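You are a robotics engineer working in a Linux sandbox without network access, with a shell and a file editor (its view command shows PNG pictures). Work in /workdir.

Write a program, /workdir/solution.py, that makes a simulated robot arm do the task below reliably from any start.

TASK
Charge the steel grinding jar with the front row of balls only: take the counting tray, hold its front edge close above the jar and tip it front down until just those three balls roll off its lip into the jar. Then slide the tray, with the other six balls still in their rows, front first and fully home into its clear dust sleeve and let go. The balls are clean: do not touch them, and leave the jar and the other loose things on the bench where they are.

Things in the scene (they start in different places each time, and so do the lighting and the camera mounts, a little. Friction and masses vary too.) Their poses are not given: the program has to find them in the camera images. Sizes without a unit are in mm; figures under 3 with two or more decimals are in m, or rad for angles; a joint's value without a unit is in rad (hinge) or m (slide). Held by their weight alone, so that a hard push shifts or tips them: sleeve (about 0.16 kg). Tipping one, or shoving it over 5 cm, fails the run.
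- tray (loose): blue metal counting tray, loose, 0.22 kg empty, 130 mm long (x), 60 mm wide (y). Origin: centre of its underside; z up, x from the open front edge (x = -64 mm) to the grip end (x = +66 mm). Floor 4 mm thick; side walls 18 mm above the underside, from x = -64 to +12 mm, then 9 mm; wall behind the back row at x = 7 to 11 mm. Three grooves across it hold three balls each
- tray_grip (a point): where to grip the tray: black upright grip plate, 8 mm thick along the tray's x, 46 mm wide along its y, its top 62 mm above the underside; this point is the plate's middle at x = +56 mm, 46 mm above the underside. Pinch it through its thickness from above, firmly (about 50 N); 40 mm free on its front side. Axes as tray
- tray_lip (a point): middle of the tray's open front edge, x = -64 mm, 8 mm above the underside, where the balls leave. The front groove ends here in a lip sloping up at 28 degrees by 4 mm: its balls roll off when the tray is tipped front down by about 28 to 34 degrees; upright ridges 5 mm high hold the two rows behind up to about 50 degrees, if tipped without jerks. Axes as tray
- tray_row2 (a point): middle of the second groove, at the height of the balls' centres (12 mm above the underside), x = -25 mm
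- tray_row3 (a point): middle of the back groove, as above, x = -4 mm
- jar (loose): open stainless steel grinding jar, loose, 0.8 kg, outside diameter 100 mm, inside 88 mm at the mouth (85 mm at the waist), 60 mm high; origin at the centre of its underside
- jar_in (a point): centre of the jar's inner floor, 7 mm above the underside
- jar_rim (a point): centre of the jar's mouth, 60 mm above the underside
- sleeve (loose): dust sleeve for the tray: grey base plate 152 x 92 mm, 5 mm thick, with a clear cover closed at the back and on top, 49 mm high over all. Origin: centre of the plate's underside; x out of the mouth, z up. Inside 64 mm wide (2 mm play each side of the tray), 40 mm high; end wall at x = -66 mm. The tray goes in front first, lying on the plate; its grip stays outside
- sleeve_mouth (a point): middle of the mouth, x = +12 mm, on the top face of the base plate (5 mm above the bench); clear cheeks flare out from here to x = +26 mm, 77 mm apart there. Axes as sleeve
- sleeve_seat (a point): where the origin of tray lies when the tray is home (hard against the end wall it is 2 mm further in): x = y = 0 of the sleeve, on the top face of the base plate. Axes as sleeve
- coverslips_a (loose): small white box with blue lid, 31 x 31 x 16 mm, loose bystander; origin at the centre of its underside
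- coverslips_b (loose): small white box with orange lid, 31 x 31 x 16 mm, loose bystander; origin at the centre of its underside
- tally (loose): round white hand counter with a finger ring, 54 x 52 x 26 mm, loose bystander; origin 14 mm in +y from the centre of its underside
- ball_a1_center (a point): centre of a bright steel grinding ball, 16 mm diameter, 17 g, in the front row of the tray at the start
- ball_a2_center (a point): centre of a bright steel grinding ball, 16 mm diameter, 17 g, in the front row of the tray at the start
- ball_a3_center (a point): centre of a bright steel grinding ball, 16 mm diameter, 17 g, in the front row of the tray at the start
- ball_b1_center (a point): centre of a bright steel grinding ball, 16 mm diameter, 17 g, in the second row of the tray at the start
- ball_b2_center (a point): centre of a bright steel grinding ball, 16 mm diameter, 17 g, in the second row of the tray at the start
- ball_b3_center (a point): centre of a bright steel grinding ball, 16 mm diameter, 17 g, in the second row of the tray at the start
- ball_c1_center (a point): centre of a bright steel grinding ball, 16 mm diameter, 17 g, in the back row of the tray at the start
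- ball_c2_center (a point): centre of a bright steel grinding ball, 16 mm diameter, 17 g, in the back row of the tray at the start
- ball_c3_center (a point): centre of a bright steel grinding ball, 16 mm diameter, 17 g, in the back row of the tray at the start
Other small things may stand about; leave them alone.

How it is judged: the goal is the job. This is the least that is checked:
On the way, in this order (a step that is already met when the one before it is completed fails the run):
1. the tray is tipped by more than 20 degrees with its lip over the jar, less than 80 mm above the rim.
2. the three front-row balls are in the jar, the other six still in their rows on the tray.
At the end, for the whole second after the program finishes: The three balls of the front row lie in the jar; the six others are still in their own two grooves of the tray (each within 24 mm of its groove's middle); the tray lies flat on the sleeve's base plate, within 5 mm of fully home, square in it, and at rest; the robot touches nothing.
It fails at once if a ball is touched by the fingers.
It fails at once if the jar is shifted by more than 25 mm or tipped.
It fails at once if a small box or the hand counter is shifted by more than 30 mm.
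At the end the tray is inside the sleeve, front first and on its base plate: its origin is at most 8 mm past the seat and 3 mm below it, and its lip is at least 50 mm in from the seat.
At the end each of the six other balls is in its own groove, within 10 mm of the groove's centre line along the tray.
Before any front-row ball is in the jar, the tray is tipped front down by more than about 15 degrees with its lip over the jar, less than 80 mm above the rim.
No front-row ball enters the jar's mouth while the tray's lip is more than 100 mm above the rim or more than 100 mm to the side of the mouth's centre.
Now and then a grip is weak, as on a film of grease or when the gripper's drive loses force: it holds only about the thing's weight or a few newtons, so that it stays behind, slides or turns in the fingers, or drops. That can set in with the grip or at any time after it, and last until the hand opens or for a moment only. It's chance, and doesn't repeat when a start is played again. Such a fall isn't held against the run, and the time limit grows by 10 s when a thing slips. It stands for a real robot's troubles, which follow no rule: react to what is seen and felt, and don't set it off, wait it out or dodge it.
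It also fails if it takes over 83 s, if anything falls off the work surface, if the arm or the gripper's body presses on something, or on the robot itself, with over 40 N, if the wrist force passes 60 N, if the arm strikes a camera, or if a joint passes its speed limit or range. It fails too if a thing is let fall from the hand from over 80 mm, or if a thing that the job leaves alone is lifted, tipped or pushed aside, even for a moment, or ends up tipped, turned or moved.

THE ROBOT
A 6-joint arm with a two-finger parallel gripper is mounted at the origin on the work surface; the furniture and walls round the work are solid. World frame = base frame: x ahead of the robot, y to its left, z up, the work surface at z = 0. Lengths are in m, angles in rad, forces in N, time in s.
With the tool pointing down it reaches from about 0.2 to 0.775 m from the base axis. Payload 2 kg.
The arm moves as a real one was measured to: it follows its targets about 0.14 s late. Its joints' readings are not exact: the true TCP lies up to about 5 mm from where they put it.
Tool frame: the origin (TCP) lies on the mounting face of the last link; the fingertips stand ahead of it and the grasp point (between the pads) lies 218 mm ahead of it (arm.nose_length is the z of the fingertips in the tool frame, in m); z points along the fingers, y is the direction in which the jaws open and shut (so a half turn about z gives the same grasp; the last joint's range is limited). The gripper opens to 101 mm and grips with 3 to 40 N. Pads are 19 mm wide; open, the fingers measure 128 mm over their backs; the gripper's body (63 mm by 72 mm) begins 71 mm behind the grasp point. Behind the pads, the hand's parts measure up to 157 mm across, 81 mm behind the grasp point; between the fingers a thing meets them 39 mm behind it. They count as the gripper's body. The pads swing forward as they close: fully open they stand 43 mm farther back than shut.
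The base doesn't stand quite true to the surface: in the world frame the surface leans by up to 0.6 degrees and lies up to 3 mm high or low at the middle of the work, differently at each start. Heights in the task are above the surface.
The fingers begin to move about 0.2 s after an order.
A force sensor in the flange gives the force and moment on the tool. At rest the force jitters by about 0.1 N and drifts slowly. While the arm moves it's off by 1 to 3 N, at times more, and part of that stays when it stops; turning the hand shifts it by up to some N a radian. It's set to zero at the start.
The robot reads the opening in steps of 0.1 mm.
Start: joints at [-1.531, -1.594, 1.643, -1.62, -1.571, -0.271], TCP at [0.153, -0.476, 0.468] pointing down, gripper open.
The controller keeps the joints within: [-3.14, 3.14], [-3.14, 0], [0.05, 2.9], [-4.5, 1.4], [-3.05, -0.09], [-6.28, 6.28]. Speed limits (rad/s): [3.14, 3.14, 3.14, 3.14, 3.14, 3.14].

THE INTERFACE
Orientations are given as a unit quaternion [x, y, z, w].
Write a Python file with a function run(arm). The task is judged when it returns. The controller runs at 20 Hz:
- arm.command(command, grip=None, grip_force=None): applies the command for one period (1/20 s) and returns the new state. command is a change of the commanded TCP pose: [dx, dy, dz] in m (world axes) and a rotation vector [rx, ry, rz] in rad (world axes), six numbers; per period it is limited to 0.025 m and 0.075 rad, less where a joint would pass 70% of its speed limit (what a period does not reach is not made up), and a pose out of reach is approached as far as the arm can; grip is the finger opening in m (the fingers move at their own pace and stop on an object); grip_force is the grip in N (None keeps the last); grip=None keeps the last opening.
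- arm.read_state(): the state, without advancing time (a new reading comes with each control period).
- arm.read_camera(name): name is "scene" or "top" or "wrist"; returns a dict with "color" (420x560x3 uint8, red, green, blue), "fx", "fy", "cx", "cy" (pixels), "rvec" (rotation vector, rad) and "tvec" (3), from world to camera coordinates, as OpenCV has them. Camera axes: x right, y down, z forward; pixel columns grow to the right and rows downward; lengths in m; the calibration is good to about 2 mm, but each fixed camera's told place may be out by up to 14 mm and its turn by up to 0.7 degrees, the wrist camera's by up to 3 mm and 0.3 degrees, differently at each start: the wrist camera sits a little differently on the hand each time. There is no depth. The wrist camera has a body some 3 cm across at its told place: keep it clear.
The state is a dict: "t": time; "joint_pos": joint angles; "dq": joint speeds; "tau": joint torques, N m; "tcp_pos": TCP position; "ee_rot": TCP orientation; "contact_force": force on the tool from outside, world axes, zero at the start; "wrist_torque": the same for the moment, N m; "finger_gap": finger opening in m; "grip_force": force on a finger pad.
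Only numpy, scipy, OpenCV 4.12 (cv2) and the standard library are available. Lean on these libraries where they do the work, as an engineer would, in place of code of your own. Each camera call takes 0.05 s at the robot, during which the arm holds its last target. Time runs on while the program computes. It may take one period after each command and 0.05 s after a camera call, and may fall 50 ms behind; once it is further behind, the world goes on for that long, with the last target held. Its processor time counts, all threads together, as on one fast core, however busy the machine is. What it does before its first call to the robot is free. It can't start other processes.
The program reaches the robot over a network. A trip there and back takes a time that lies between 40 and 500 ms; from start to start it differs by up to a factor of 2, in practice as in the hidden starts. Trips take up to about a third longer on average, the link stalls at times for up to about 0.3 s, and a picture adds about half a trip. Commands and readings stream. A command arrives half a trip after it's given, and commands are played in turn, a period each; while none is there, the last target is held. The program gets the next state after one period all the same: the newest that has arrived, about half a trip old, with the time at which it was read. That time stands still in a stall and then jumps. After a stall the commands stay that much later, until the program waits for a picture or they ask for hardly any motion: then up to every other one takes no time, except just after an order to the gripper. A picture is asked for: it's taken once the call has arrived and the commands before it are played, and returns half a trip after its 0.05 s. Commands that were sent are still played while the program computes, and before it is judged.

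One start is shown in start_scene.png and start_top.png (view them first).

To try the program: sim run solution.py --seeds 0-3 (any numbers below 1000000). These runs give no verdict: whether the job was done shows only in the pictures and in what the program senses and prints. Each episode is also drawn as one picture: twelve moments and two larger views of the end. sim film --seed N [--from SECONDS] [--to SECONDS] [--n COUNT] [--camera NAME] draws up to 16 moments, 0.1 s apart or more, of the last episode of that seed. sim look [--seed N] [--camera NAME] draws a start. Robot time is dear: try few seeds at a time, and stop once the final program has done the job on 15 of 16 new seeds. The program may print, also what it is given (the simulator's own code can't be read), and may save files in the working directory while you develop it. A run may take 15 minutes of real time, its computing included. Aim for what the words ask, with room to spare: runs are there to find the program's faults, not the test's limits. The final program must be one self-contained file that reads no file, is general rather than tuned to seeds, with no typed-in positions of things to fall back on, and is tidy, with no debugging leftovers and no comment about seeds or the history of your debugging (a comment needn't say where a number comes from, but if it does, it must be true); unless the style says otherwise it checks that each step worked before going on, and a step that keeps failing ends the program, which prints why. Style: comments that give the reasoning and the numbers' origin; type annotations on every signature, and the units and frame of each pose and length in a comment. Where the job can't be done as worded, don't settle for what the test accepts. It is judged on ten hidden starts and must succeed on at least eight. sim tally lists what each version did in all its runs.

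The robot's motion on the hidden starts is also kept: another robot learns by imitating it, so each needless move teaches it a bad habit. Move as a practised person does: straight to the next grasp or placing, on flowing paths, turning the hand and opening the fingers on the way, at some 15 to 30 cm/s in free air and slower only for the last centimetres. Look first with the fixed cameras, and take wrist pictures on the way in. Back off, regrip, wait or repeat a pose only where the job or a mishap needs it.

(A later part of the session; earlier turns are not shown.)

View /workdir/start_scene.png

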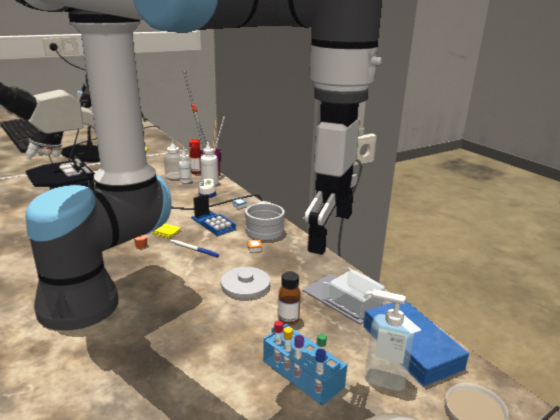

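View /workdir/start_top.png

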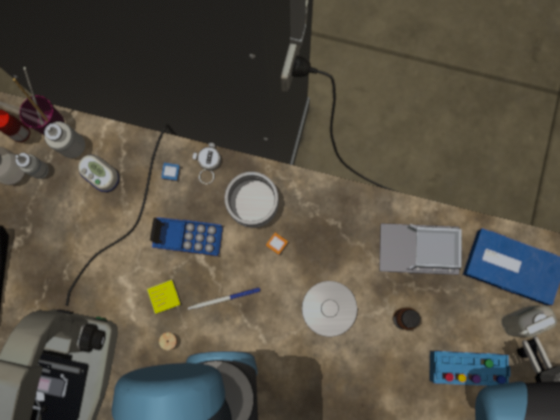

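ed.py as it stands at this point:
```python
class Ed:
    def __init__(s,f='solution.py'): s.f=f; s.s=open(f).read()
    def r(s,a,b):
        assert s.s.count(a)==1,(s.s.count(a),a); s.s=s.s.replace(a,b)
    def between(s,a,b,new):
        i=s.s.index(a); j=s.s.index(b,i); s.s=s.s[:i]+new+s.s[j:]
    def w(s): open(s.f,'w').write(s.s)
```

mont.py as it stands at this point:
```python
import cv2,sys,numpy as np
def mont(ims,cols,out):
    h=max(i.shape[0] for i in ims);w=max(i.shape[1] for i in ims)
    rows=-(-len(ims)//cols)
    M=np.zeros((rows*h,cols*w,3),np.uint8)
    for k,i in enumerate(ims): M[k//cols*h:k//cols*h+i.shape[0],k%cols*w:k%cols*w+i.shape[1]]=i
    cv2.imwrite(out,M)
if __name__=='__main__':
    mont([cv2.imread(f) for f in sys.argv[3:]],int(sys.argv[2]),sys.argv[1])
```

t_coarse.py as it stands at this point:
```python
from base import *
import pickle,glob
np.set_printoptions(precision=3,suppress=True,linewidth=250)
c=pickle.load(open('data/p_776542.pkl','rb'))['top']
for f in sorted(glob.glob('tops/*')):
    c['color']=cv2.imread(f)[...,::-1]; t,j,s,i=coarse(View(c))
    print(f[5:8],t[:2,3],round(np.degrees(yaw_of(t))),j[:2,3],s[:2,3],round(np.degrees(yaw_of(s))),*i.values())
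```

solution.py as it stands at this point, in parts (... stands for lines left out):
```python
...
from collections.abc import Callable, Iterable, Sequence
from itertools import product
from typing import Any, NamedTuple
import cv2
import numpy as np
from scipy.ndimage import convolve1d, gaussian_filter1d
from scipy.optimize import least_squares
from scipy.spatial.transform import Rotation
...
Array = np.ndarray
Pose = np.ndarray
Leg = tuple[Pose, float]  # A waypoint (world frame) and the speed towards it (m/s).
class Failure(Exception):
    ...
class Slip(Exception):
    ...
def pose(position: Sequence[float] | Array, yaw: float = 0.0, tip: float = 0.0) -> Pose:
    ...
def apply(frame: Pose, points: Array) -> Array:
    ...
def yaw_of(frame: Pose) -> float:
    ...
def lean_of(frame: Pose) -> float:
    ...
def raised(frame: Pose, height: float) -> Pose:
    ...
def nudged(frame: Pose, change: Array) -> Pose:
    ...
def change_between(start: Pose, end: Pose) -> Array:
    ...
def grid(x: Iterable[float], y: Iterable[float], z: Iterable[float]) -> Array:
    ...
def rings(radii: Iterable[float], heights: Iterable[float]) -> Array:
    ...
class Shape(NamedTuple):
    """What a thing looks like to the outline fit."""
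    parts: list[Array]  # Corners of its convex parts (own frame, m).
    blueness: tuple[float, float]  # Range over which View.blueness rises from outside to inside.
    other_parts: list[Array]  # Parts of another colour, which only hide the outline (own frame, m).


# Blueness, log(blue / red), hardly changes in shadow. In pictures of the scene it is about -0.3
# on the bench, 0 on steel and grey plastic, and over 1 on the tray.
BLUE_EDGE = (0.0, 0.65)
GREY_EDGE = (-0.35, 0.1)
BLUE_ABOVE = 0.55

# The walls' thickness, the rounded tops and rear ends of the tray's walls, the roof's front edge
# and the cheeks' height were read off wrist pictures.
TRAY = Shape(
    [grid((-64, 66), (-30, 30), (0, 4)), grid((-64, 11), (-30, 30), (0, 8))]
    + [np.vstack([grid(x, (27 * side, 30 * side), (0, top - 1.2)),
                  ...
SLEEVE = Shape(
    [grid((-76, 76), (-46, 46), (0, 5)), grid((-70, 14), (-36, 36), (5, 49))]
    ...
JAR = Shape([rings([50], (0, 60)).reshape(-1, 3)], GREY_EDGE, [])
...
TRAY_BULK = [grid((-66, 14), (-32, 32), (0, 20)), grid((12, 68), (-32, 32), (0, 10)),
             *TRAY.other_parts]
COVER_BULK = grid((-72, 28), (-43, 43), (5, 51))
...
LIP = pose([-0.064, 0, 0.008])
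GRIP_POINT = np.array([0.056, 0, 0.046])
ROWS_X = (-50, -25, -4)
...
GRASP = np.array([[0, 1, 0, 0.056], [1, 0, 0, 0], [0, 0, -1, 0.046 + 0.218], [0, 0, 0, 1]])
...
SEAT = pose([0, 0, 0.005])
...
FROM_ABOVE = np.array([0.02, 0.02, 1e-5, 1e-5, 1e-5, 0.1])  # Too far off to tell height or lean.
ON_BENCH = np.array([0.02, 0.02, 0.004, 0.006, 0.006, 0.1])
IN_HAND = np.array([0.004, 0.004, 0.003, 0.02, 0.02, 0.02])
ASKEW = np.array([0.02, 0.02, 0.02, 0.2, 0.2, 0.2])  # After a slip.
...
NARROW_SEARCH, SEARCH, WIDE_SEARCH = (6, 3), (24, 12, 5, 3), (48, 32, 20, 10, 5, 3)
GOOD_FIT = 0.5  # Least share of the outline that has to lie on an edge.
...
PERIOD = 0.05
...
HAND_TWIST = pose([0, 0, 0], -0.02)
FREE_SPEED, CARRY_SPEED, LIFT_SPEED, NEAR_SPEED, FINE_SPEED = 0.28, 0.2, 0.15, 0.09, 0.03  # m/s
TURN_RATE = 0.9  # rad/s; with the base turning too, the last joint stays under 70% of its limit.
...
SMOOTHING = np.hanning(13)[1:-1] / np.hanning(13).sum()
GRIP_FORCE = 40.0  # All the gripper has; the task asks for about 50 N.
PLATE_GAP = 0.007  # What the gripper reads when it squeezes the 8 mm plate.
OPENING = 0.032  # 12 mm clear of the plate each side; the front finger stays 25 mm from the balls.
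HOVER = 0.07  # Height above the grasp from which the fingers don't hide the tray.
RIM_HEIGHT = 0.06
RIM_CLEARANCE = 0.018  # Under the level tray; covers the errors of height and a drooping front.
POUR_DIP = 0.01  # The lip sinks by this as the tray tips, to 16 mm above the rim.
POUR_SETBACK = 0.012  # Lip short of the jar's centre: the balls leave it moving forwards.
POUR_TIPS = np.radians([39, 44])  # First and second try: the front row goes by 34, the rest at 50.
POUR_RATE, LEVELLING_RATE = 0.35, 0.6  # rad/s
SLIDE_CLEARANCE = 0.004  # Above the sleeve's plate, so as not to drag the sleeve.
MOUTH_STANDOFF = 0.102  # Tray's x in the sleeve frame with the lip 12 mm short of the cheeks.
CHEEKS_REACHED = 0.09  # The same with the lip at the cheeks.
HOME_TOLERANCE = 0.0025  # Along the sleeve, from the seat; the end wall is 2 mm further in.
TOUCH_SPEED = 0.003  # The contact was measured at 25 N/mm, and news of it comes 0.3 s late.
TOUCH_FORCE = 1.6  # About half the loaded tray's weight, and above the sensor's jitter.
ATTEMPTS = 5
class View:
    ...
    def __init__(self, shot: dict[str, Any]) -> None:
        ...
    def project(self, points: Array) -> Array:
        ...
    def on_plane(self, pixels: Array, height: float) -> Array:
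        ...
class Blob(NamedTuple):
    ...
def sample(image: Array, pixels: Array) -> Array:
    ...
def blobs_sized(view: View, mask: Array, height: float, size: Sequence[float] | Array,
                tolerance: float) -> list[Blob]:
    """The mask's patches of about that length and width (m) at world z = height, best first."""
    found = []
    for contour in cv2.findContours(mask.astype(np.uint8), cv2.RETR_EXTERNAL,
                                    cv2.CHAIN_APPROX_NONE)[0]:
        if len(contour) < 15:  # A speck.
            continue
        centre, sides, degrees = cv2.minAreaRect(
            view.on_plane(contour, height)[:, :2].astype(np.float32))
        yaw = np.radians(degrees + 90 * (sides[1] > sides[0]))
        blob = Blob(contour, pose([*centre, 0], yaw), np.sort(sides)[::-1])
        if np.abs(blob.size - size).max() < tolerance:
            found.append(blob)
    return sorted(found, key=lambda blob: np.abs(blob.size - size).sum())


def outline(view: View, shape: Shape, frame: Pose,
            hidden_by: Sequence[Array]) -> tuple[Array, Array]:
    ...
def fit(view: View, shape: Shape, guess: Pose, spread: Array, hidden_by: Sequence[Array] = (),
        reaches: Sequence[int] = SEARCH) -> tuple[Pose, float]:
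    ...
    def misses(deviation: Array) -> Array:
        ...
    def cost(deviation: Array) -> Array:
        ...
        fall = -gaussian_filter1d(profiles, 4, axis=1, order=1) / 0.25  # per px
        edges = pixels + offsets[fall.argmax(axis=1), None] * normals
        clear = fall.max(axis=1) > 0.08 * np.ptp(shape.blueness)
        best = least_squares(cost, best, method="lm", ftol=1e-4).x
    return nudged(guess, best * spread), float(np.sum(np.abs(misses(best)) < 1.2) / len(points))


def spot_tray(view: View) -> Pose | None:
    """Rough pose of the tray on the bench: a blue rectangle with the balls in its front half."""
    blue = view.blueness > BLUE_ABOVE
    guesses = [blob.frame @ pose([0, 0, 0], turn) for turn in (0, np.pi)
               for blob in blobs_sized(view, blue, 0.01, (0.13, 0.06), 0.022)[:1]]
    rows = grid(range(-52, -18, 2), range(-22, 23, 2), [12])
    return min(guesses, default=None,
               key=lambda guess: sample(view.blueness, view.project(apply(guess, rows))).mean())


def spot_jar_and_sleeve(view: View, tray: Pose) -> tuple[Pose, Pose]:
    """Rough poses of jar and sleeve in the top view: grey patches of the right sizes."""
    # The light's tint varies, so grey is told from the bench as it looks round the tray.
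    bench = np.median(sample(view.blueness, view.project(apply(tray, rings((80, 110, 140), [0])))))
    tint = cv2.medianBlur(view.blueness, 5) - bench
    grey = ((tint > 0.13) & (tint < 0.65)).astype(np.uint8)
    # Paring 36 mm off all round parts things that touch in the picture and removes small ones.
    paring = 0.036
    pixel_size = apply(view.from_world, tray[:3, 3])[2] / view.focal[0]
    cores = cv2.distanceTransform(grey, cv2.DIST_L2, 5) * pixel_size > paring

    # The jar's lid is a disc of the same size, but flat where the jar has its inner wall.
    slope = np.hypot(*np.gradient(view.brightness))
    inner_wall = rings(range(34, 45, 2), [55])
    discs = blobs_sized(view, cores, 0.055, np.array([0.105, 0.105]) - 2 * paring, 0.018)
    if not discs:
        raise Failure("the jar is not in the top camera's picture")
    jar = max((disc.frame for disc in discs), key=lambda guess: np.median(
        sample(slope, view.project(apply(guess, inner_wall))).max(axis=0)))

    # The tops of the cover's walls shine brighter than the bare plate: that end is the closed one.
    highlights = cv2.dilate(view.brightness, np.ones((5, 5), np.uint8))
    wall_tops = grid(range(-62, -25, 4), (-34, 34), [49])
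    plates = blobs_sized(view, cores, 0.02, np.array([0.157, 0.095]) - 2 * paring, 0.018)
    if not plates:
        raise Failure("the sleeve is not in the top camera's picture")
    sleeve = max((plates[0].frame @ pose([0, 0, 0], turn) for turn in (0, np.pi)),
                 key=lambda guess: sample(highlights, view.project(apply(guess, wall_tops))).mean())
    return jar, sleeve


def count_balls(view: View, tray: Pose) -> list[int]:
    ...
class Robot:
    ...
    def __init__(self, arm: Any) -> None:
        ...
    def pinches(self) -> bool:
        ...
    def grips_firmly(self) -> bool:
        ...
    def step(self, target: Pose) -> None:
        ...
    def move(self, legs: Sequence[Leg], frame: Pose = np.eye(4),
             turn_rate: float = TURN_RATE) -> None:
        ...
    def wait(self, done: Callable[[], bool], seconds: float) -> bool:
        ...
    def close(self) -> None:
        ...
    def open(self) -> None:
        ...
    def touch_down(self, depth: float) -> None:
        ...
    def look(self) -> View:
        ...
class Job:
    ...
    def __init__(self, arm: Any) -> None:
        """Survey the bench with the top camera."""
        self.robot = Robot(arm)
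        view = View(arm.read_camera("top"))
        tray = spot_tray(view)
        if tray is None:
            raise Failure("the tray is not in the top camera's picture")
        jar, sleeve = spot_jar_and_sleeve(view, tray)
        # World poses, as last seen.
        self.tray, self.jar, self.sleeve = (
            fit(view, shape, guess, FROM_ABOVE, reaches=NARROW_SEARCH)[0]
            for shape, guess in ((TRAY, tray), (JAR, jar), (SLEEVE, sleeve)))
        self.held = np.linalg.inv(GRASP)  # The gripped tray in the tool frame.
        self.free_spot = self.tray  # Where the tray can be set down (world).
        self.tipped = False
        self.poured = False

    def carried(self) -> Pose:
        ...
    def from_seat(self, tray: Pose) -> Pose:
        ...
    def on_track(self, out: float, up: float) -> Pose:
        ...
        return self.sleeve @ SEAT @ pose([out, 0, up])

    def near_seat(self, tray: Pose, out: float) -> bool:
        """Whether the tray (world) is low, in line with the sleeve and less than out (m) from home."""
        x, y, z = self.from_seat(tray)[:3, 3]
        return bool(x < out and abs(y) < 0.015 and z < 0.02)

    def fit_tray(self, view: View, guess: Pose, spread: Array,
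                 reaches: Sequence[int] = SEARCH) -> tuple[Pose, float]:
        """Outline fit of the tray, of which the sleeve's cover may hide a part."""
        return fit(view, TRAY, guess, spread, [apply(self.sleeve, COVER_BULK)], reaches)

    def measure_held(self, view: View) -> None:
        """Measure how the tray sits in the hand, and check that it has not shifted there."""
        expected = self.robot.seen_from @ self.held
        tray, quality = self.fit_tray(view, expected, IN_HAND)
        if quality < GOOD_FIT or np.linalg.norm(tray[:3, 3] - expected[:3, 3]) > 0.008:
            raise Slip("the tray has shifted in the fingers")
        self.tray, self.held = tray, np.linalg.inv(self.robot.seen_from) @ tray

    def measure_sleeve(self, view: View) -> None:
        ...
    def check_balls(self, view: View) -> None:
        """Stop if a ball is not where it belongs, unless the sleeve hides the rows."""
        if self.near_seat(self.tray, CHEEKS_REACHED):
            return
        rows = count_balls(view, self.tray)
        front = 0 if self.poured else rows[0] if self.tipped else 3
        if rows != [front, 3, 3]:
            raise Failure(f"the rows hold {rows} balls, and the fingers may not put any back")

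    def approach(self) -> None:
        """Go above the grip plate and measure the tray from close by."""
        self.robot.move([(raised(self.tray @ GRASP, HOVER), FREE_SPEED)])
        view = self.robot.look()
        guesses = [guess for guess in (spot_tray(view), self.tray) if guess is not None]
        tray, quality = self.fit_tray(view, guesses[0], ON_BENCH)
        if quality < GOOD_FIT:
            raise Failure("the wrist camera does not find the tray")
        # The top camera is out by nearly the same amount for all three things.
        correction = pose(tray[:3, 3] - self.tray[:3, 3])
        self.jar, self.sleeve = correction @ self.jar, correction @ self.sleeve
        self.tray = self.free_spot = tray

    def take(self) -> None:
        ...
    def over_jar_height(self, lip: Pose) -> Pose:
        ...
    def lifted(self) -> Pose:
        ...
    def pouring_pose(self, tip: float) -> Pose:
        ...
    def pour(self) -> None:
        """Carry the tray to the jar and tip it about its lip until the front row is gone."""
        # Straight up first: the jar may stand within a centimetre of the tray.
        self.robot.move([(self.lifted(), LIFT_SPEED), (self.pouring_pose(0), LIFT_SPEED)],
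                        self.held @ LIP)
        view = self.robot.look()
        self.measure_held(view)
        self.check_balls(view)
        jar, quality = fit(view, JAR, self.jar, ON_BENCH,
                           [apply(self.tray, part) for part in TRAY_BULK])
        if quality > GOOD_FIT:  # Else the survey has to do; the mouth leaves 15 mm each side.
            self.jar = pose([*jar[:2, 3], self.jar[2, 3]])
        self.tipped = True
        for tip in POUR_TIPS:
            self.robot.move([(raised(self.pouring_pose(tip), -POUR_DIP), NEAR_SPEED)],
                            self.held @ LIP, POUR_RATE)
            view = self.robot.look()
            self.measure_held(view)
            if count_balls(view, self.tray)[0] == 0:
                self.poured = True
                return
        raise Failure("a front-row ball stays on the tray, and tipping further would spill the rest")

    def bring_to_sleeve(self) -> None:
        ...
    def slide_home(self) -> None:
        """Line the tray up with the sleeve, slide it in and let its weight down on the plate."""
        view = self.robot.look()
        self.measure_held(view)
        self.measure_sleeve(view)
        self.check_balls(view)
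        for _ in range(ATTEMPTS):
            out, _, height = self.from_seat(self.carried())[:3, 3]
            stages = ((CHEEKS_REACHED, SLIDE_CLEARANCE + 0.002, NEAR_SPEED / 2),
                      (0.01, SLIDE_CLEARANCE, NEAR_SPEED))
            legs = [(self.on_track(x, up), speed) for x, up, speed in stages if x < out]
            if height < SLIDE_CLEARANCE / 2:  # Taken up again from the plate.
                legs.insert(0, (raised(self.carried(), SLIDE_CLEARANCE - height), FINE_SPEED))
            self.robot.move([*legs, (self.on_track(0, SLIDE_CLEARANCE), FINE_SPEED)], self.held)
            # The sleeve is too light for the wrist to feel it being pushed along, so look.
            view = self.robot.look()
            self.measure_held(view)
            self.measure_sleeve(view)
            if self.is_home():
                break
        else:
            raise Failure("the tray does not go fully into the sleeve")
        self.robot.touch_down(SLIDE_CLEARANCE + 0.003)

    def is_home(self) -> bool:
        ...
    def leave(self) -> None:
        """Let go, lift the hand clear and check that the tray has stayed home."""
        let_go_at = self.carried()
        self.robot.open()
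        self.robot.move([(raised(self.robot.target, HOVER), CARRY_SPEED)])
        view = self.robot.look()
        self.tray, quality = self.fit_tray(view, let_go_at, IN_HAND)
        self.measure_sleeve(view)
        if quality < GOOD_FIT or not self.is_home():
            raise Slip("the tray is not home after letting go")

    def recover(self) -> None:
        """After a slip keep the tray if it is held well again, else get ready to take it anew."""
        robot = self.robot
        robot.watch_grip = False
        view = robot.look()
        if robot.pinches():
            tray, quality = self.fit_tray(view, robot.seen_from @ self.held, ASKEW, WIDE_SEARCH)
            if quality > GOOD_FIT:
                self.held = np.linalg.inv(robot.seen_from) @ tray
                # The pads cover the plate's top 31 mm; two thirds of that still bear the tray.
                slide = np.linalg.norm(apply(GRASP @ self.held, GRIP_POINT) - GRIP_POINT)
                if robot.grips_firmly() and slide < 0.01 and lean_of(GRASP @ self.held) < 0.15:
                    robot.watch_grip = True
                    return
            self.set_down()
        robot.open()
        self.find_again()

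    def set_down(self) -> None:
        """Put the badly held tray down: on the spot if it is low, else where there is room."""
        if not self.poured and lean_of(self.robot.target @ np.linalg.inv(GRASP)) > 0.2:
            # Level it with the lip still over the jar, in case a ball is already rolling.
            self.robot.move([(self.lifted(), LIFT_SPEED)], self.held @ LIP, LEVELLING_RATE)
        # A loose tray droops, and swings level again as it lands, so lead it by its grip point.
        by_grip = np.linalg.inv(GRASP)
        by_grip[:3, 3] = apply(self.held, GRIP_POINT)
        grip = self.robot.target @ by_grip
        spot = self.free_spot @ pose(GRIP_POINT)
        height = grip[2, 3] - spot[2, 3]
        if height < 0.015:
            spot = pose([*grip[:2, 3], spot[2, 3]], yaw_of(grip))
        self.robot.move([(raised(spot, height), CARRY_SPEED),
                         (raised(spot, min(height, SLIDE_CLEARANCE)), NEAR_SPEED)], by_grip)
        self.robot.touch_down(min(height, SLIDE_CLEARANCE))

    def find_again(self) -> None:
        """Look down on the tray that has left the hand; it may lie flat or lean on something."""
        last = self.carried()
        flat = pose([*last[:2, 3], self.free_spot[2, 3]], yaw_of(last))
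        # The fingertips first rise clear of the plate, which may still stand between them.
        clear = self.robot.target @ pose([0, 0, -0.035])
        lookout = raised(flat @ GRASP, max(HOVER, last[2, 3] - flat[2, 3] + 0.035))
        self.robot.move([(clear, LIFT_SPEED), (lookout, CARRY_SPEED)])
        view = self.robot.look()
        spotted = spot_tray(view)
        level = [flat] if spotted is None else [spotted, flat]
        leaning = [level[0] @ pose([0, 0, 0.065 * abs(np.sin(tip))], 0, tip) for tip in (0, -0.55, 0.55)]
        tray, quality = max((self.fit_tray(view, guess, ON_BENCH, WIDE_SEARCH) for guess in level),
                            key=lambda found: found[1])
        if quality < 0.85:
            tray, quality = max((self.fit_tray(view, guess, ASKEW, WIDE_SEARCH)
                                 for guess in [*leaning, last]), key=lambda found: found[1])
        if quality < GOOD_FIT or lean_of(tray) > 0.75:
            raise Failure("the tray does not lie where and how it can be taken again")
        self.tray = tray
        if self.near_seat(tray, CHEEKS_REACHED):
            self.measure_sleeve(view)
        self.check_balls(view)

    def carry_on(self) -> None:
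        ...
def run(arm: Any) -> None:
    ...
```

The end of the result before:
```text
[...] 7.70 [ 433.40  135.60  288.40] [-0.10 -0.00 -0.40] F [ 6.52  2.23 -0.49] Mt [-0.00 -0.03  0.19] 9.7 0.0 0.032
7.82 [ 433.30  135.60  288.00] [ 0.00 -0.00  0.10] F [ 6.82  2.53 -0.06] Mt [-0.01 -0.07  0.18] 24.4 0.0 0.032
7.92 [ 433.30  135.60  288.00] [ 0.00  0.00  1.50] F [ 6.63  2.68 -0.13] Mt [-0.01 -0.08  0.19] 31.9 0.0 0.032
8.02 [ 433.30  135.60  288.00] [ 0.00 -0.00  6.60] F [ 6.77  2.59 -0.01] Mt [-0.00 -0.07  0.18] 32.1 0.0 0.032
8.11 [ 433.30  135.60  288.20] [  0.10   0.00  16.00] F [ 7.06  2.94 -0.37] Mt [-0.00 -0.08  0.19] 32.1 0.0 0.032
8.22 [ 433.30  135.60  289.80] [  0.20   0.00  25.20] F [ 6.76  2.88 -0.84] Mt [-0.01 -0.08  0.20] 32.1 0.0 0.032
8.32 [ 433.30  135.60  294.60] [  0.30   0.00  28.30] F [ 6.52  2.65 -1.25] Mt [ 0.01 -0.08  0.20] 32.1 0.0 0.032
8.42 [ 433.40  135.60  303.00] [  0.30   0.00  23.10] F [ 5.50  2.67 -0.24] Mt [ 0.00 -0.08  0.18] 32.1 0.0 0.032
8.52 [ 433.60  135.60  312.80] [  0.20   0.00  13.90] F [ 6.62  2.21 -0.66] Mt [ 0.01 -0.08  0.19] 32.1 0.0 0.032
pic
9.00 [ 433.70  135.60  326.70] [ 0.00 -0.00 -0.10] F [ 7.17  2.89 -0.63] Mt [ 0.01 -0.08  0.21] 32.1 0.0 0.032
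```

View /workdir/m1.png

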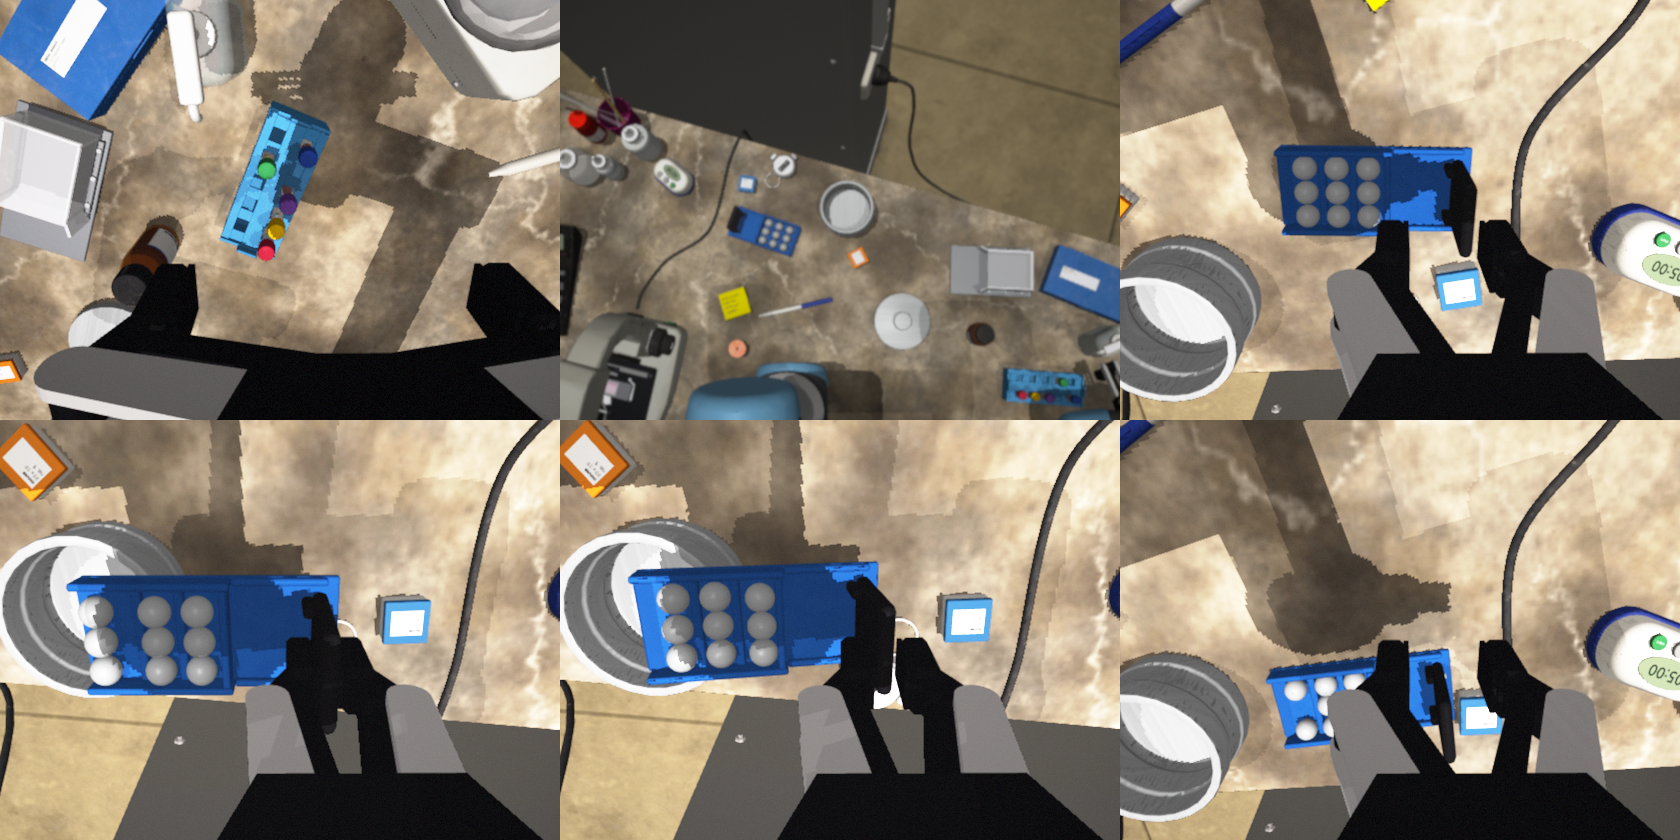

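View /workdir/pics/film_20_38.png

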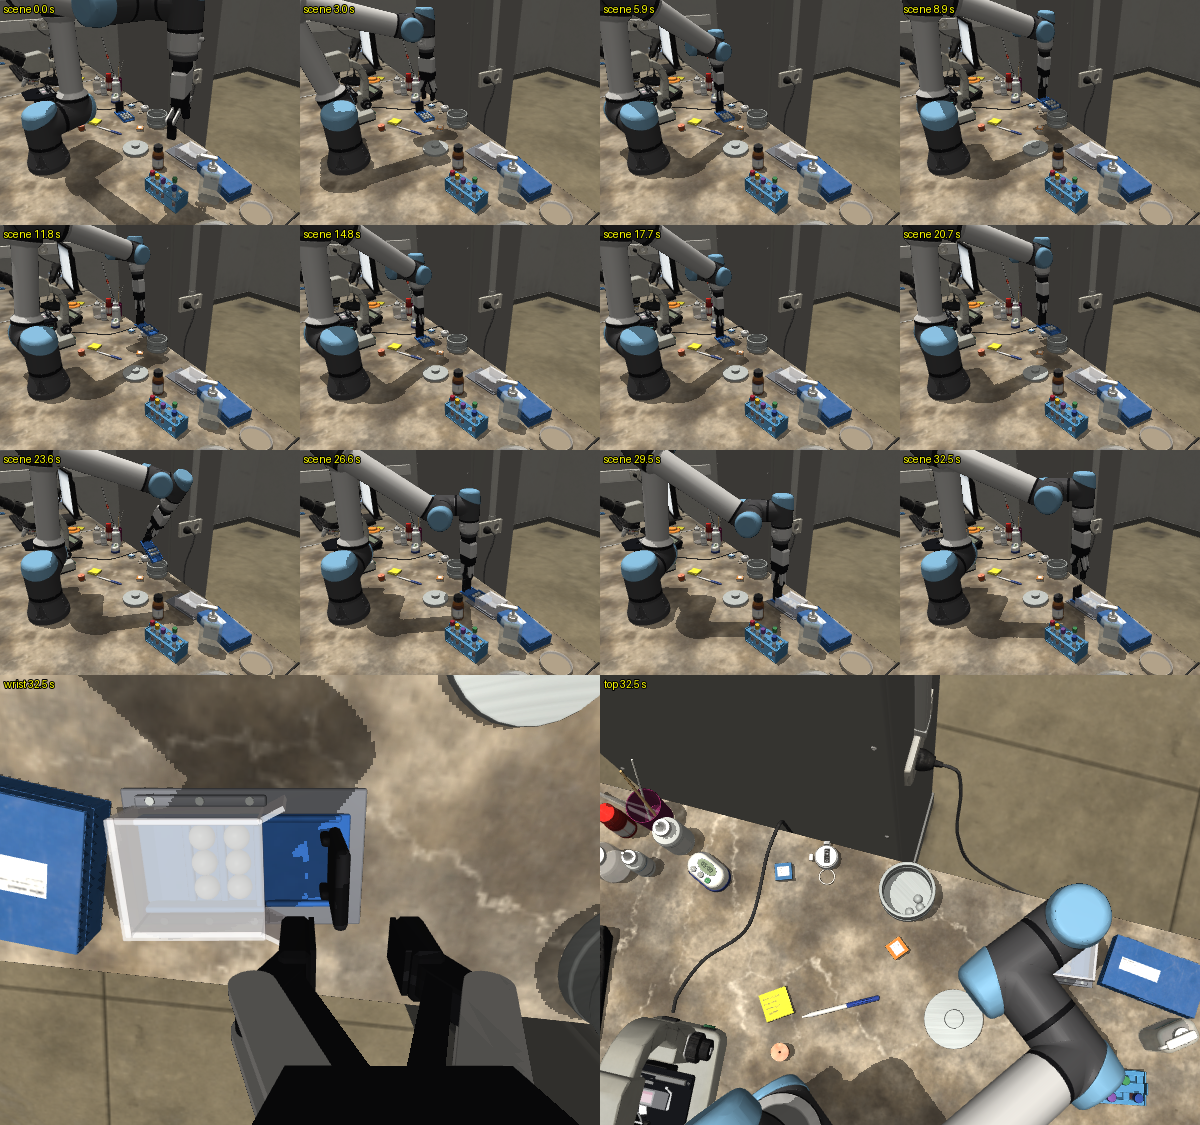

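```bash
cd /workdir; python3 - <<'E'
from ed import Ed
e=Ed()
e.r('''the fingers may not put any back")
''','''the fingers may not put any back")
        self.poured = front == 0
''')
e.r('"""Stop if a ball is not where it belongs, unless the sleeve hides the rows."""\n        if self.near_seat(self.tray, CHEEKS_REACHED):\n','"""Note whether the front row has been poured, and stop if any other ball has strayed."""\n        if self.near_seat(self.tray, CHEEKS_REACHED):  # The cover hides the rows.\n')
e.r('''            if count_balls(view, self.tray)[0] == 0:
                self.poured = True
''','''            self.check_balls(view)
            if self.poured:
''')
e.between("    def fit_tray(","    def measure_held",'''    def fit_tray(self, view: View, guesses: Sequence[Pose], spread: Array,
                 reaches: Sequence[int] = SEARCH) -> tuple[Pose, float]:
        """The best outline fit of the tray, of which the sleeve's cover may hide a part."""
        cover = [apply(self.sleeve, COVER_BULK)]
        return max((fit(view, TRAY, guess, spread, cover, reaches) for guess in guesses),
                   key=lambda found: found[1])

''')
e.r("self.fit_tray(view, expected,","self.fit_tray(view, [expected],")
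e.r("self.fit_tray(view, let_go_at,","self.fit_tray(view, [let_go_at],")
e.r('''        guesses = [guess for guess in (spot_tray(view), self.tray) if guess is not None]
        tray, quality = self.fit_tray(view, guesses[0], ON_BENCH)''','''        tray, quality = self.fit_tray(view, spot_tray(view) or [self.tray], ON_BENCH)''')
e.between("def spot_tray(","def spot_jar",'''def spot_tray(view: View) -> list[Pose]:
    """Rough pose, if any, of the tray on the bench: a blue rectangle with balls in its front half."""
    blue = view.blueness > BLUE_ABOVE
    guesses = [blob.frame @ pose([0, 0, 0], turn)
               for blob in blobs_sized(view, blue, 0.01, (0.13, 0.06), 0.022)[:1] for turn in (0, np.pi)]
    rows = grid(range(-42, -16, 2), range(-22, 23, 2), [12])
    guesses.sort(key=lambda guess: np.mean(
        sample(view.blueness, view.project(apply(guess, rows))) > BLUE_ABOVE))
    return guesses[:1]


''')
e.r('''        tray = spot_tray(view)
        if tray is None:
            raise Failure("the tray is not in the top camera's picture")
''','''        spotted = spot_tray(view)
        if not spotted:
            raise Failure("the tray is not in the top camera's picture")
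        tray = spotted[0]
''')
e.between("    def recover(","    def set_down",'''    def recover(self) -> None:
        """After a slip keep the tray if it is held well again, else get ready to take it anew."""
        robot = self.robot
        robot.watch_grip = False
        self.tray = self.carried()
        if robot.pinches():
            tray, quality = self.fit_tray(robot.look(), [self.tray], ASKEW, WIDE_SEARCH)
            if quality > GOOD_FIT:
                self.tray, self.held = tray, np.linalg.inv(robot.seen_from) @ tray
                # The pads cover the plate's top 31 mm; two thirds of that still bear the tray.
                slide = np.linalg.norm(apply(GRASP @ self.held, GRIP_POINT) - GRIP_POINT)
                if robot.grips_firmly() and slide < 0.01 and lean_of(GRASP @ self.held) < 0.15:
                    robot.watch_grip = True
                    return
        if robot.pinches():  # It may have dropped while the picture was taken.
            self.set_down()
        robot.open()
        self.find_again()

''')
e.between("        if height < 0.015:","        if quality < GOOD_FIT or lean_of",'''        if height < SLIDE_CLEARANCE:  # It is down already.
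            return
        if height < 0.015:
            spot = pose([*grip[:2, 3], spot[2, 3]], yaw_of(grip))
        self.robot.move([(raised(spot, height), CARRY_SPEED),
                         (raised(spot, SLIDE_CLEARANCE), NEAR_SPEED)], by_grip)
        if self.robot.pinches():
            self.robot.touch_down(SLIDE_CLEARANCE)
            self.tray = self.carried()

    def find_again(self) -> None:
        """Look down on the tray that has left the hand; it may lie flat or lean on something."""
        flat = pose([*self.tray[:2, 3], self.free_spot[2, 3]], yaw_of(self.tray))
        # The fingertips first rise clear of the plate, which may still stand between them.
        legs = [(self.robot.target @ pose([0, 0, -0.035]), LIFT_SPEED)]
        height = max(HOVER, self.tray[2, 3] - flat[2, 3] + 0.035)
        for place in (flat, self.free_spot):  # Where it was last, then where it was going.
            self.robot.move([*legs, (raised(place @ GRASP, height), CARRY_SPEED)])
            legs = []
            view = self.robot.look()
            level = [*spot_tray(view), place]
            tray, quality = self.fit_tray(view, level, ON_BENCH, WIDE_SEARCH)
            if quality < 0.85:
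                # With an end on the jar's rim it leans by about 0.55 rad, its middle 35 mm up.
                leaning = [level[0] @ pose([0, 0, 0.035], 0, tip) for tip in (-0.55, 0.55)]
                tray, quality = self.fit_tray(view, [tray, self.tray, *leaning], ASKEW, WIDE_SEARCH)
            if quality > GOOD_FIT:
                break
''')
e.w()
E
for s in $(seq 48 139); do f=$(sim look --seed $s --camera top | awk '{print $2}'); mv $f tops/t$(printf %02d $s).png; done
cat > an3.py <<'E'
from solution import *
import pickle,glob
np.set_printoptions(precision=3,suppress=True,linewidth=250)
c=pickle.load(open('data/p_776542.pkl','rb'))['top']; D=[]
def gap(T,p): 
    q=apply(np.linalg.inv(T),p); return np.hypot(np.maximum(np.abs(q[...,0]-.001)-.065,0),np.maximum(np.abs(q[...,1])-.03,0)).min()
for k in range(140):
    c['color']=cv2.imread('tops/t%02d.png'%k)[...,::-1]; v=View(c); t=spot_tray(v)[0]; j,s=spot_jar_and_sleeve(v,t)
    (t,q1),(j,q2),(s,q3)=[fit(v,M,T,FROM_ABOVE,reaches=(6,3)) for M,T in ((TRAY,t),(JAR,j),(SLEEVE,s))]
    b=min(blobs_sized(v,v.blueness<-.8,.016,(.031,.031),.01),key=lambda b:np.linalg.norm(b.frame[:2,3]-[.41,-.07]))
    pre=s@pose([MOUTH_STANDOFF,0,0])
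    D.append([k,np.degrees(yaw_of(t)),np.degrees(yaw_of(s)),*j[:2,3],*s[:2,3],q1,q2,q3,gap(t,j[:3,3])-.05,gap(pre,j[:3,3])-.05,gap(pre,v.on_plane(b.contour,.016))])
D=np.array(D);print(D.min(0),D.max(0),sep='\n')
for i in (-3,-2,-1): print(D[np.argsort(D[:,i])[:6]][:,[0,i]].T)
E
python3 an3.py
```

```text
Traceback (most recent call last):
  File "/workdir/an3.py", line 10, in <module>
    b=min(blobs_sized(v,v.blueness<-.8,.016,(.031,.031),.01),key=lambda b:np.linalg.norm(b.frame[:2,3]-[.41,-.07]))
ValueError: min() iterable argument is empty
```

```bash
cd /workdir; sed -i 's/v.blueness<-.8,.016,(.031,.031),.01)/v.blueness<-.62,.016,(.031,.031),.012)/' an3.py; python3 an3.py
```

```text
Traceback (most recent call last):
  File "/workdir/an3.py", line 8, in <module>
    c['color']=cv2.imread('tops/t%02d.png'%k)[...,::-1]; v=View(c); t=spot_tray(v)[0]; j,s=spot_jar_and_sleeve(v,t)
                                                                                           ~~~~~~~~~~~~~~~~~~~^^^^^
  File "/workdir/solution.py", line 334, in spot_jar_and_sleeve
    raise Failure("the sleeve is not in the top camera's picture")
solution.Failure: the sleeve is not in the top camera's picture
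```

```bash
cd /workdir; cat > an4.py <<'E'
from solution import *
import pickle,glob
from mont import mont
c=pickle.load(open('data/p_776542.pkl','rb'))['top']; ims=[];B=[]
for k in range(len(glob.glob('tops/*'))):
    im=cv2.imread('tops/t%02d.png'%k); c['color']=im[...,::-1]; v=View(c)
    try:
        t=spot_tray(v)[0]; B.append(np.median(sample(v.blueness, v.project(apply(t, rings((80, 110, 140), [0]))))))
        j,s=spot_jar_and_sleeve(v,t)
        q=[fit(v,M,T,FROM_ABOVE,reaches=(6,3))[1] for M,T in ((TRAY,t),(JAR,j),(SLEEVE,s))]
        assert min(q)>.6 and 1<yaw_of(s)<2 and 1<yaw_of(t)<2.1 and j[0,3]>.43,q
    except Exception as e:
        print(k,repr(e),B[-1]); ims+=[im,cv2.applyColorMap(np.clip((v.blueness+.6)*255,0,255).astype('u1'),cv2.COLORMAP_TURBO)]
print(np.sort(B)[[0,1,2,-3,-2,-1]],np.argsort(B)[[0,1,2,-3,-2,-1]])
if ims: mont(ims[:16],4,'m1.png')
E
python3 an4.py
```

View /workdir/m1.png

```text
71 AssertionError([0.815068493150685, 1.0, 0.8979591836734694]) -0.28255683
78 Failure("the sleeve is not in the top camera's picture") -0.16236034
104 AssertionError([1.0, 0.9772727272727273, 0.5966386554621849]) -0.26373708
[-0.3867876  -0.3849205  -0.3802135  -0.2300235  -0.22777706 -0.16236034] [99  8 48 89 76 78]
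```

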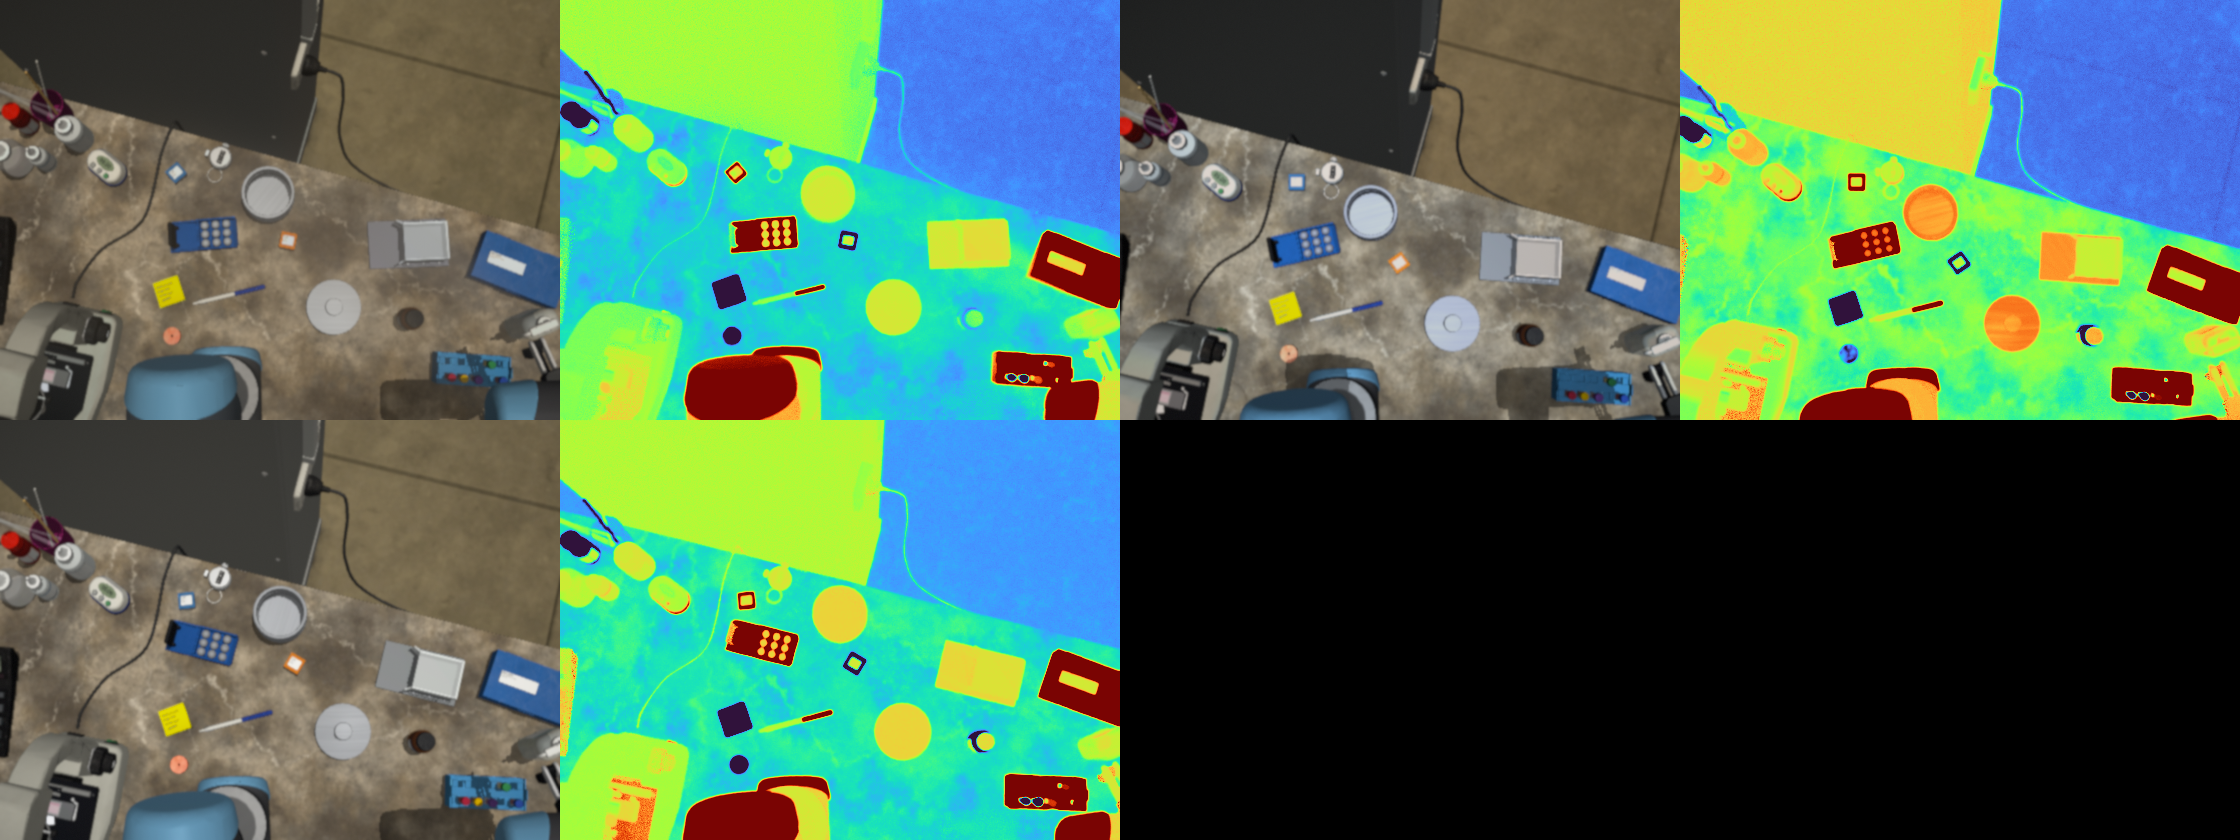

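```bash
cd /workdir; python3 - <<'E'
from solution import *
import pickle
c=pickle.load(open('data/p_776542.pkl','rb'))['top']; L=[]
for k in range(140):
    c['color']=cv2.imread('tops/t%02d.png'%k)[...,::-1]; v=View(c); t=spot_tray(v)[0]
    if k==71: print(t,spot_jar_and_sleeve(v,t),[(b.size,b.frame[:2,3]) for th in (.55,.4) for b in blobs_sized(v,v.blueness>th,.01,(.13,.06),.05)])
    L.append((round(float(np.median(sample(v.blueness,v.project(apply(t,grid(range(18,38,2),range(-20,20,4),[4])))))),2),k))
print(sorted(L)[:10])
E
```

```text
[[-0.07306577  0.99732712  0.          0.1949442 ]
 [-0.99732712 -0.07306577  0.         -0.42314267]
 [ 0.          0.          1.          0.        ]
 [ 0.          0.          0.          1.        ]] (array([[-9.99999955e-01, -2.99738776e-04,  0.00000000e+00,
         5.20760596e-01],
       [ 2.99738776e-04, -9.99999955e-01,  0.00000000e+00,
        -4.04381752e-02],
       [ 0.00000000e+00,  0.00000000e+00,  1.00000000e+00,
         0.00000000e+00],
       [ 0.00000000e+00,  0.00000000e+00,  0.00000000e+00,
         1.00000000e+00]]), array([[-0.02996575, -0.99955093,  0.        ,  0.42974377],
       [ 0.99955093, -0.02996575,  0.        , -0.30679756],
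       [ 0.        ,  0.        ,  1.        ,  0.        ],
       [ 0.        ,  0.        ,  0.        ,  1.        ]])) [(array([0.13898294, 0.05580848]), array([ 0.1949442 , -0.42314267])), (array([0.10349005, 0.0574676 ]), array([0.44936743, 0.09404412])), (array([0.17124473, 0.09374341]), array([ 0.38108253, -0.51853764])), (array([0.12406052, 0.05894707]), array([0.45045462, 0.08353391])), (array([0.11881221, 0.01945447]), array([0.22846115, 0.03659272])), (array([0.17351705, 0.09576607]), array([ 0.38094795, -0.51792544]))]
[(0.71, 135), (0.72, 71), (0.73, 60), (0.75, 115), (0.94, 34), (0.94, 70), (0.95, 79), (0.97, 35), (0.97, 86), (0.98, 58)]
```

```bash
cd /workdir; python3 - <<'E'
from ed import Ed
e=Ed()
e.r("0 on steel and grey plastic, and over 1 on the tray.","-0.1 to 0.2 on steel and grey plastic, and over 0.7 on the tray.")
e.r("BLUE_ABOVE = 0.55","BLUE_ABOVE = 0.45")
e.between("def spot_tray(","def spot_jar",'''def spot_tray(view: View) -> list[Pose]:
    """Rough pose, if any, of the tray on the bench: a blue rectangle with two rows of balls."""
    def likeness(guess: Pose) -> float:
        """1 for a bare blue floor behind rows of steel; near 0 for other blue things."""
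        floor, rows = (np.mean(sample(view.blueness, view.project(apply(guess, patch))) > BLUE_ABOVE)
                       for patch in (grid(range(14, 40, 2), range(-22, 23, 2), [4]),
                                     grid(ROWS_X[1:], range(-22, 23, 2), [12])))
        return float(floor - rows)

    # Glare pales the blue, so several thresholds are tried.
    guesses = [blob.frame @ pose([0, 0, 0], turn)
               for threshold in BLUE_ABOVE + np.array([0, -0.12, 0.12])
               for blob in blobs_sized(view, view.blueness > threshold, 0.01, (0.13, 0.06), 0.018)
               for turn in (0, np.pi)]
    best = max(guesses, key=likeness, default=None)
    return [] if best is None or likeness(best) < 0.35 else [best]


''')
e.between("    # The light's tint varies","    # The jar's lid",'''    def patches(height: float, length: float, width: float) -> list[Blob]:
        """Grey patches that look about that large (m), as if at world z = height."""
        size = np.array([length, width]) - 2 * paring
        found = [blob for mask in cores for blob in blobs_sized(view, mask, height, size, 0.018)]
        return sorted(found, key=lambda blob: np.abs(blob.size - size).sum())

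    # The light's tint varies, so grey is told from the bench as it looks round the tray, and at
    # several thresholds.
    bench = np.median(sample(view.blueness, view.project(apply(tray, rings((80, 110, 140), [0])))))
    tint = cv2.medianBlur(view.blueness, 5) - bench
    greys = [((tint > least) & (tint < 0.65)).astype(np.uint8) for least in (0.06, 0.09, 0.13, 0.17)]
    # Paring 36 mm off all round parts things that touch in the picture and removes small ones.
    paring = 0.036
    pixel_size = apply(view.from_world, tray[:3, 3])[2] / view.focal[0]
    cores = [cv2.distanceTransform(grey, cv2.DIST_L2, 5) * pixel_size > paring for grey in greys]

''')
e.r("blobs_sized(view, cores, 0.055, np.array([0.105, 0.105]) - 2 * paring, 0.018)","patches(0.055, 0.105, 0.105)")
e.r("blobs_sized(view, cores, 0.02, np.array([0.157, 0.095]) - 2 * paring, 0.018)","patches(0.02, 0.157, 0.095)")
e.r("    return sorted(found, key=lambda blob: np.abs(blob.size - size).sum())\n\n\ndef outline","    return found\n\n\ndef outline")
e.r("at world z = height, best first.","at world z = height.")
e.w()
E
for s in $(seq 140 259); do f=$(sim look --seed $s --camera top | awk '{print $2}'); mv $f tops/t$(printf %02d $s).png; done
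rm m1.png; python3 an4.py; sed -i 's/range(140)/range(260)/; s/v.blueness<-.62/v.blueness<np.median(v.blueness[230:330,150:450])-.3/' an3.py;  python3 an3.py
```

```text
13 AssertionError([0.9927536231884058, 0.08333333333333333, 0.6837606837606838]) -0.2586918
47 AssertionError([1.0, 0.2, 0.7378640776699029]) -0.2624603
68 AssertionError([0.9856115107913669, 0.08823529411764706, 0.8811881188118812]) -0.26824743
72 AssertionError([0.9927007299270073, 0.14285714285714285, 0.9351851851851852]) -0.27133185
96 AssertionError([0.9571428571428572, 0.075, 0.9072164948453608]) -0.2481601
102 AssertionError([0.9926470588235294, 0.14285714285714285, 0.7672413793103449]) -0.25397465
104 AssertionError([1.0, 0.9545454545454546, 0.5546218487394958]) -0.2645252
146 AssertionError([0.9852941176470589, 0.058823529411764705, 0.8585858585858586]) -0.26865748
158 AssertionError([0.9926470588235294, 0.0, 0.9157894736842105]) -0.25503635
179 AssertionError([0.9708029197080292, 1.0, 0.17105263157894737]) -0.34059325
183 AssertionError([1.0, 0.18421052631578946, 0.8888888888888888]) -0.31015244
191 AssertionError([0.9855072463768116, 0.1388888888888889, 0.9772727272727273]) -0.23460215
206 AssertionError([0.9851851851851852, 0.19444444444444445, 0.9042553191489362]) -0.3054019
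220 AssertionError([0.9705882352941176, 0.2571428571428571, 0.88]) -0.33572274
231 AssertionError([0.9927007299270073, 0.14285714285714285, 0.83]) -0.27199984
234 AssertionError([0.9927007299270073, 0.14705882352941177, 0.8555555555555555]) -0.252523
257 AssertionError([0.9781021897810219, 0.34285714285714286, 0.9032258064516129]) -0.29933178
[-0.40529132 -0.38614106 -0.3844457  -0.22763294 -0.20790602 -0.16278215] [226  99   8  76 157  78]
[ 0.    69.447 72.266  0.128 -0.098  0.143 -0.36   0.912  0.     0.171 -0.002  0.005  0.005]
[259.    110.345 160.605   0.54    0.35    0.452   0.338   1.      1.      1.      0.312   0.514   0.501]
[[125.     69.      9.     19.    180.    215.   ]
 [ -0.002  -0.001  -0.001  -0.001  -0.     -0.   ]]
[[248.     32.    107.     75.     26.    216.   ]
 [  0.005   0.008   0.01    0.012   0.014   0.016]]
[[172.     99.    182.    100.     21.     75.   ]
 [  0.005   0.006   0.013   0.013   0.013   0.014]]
```

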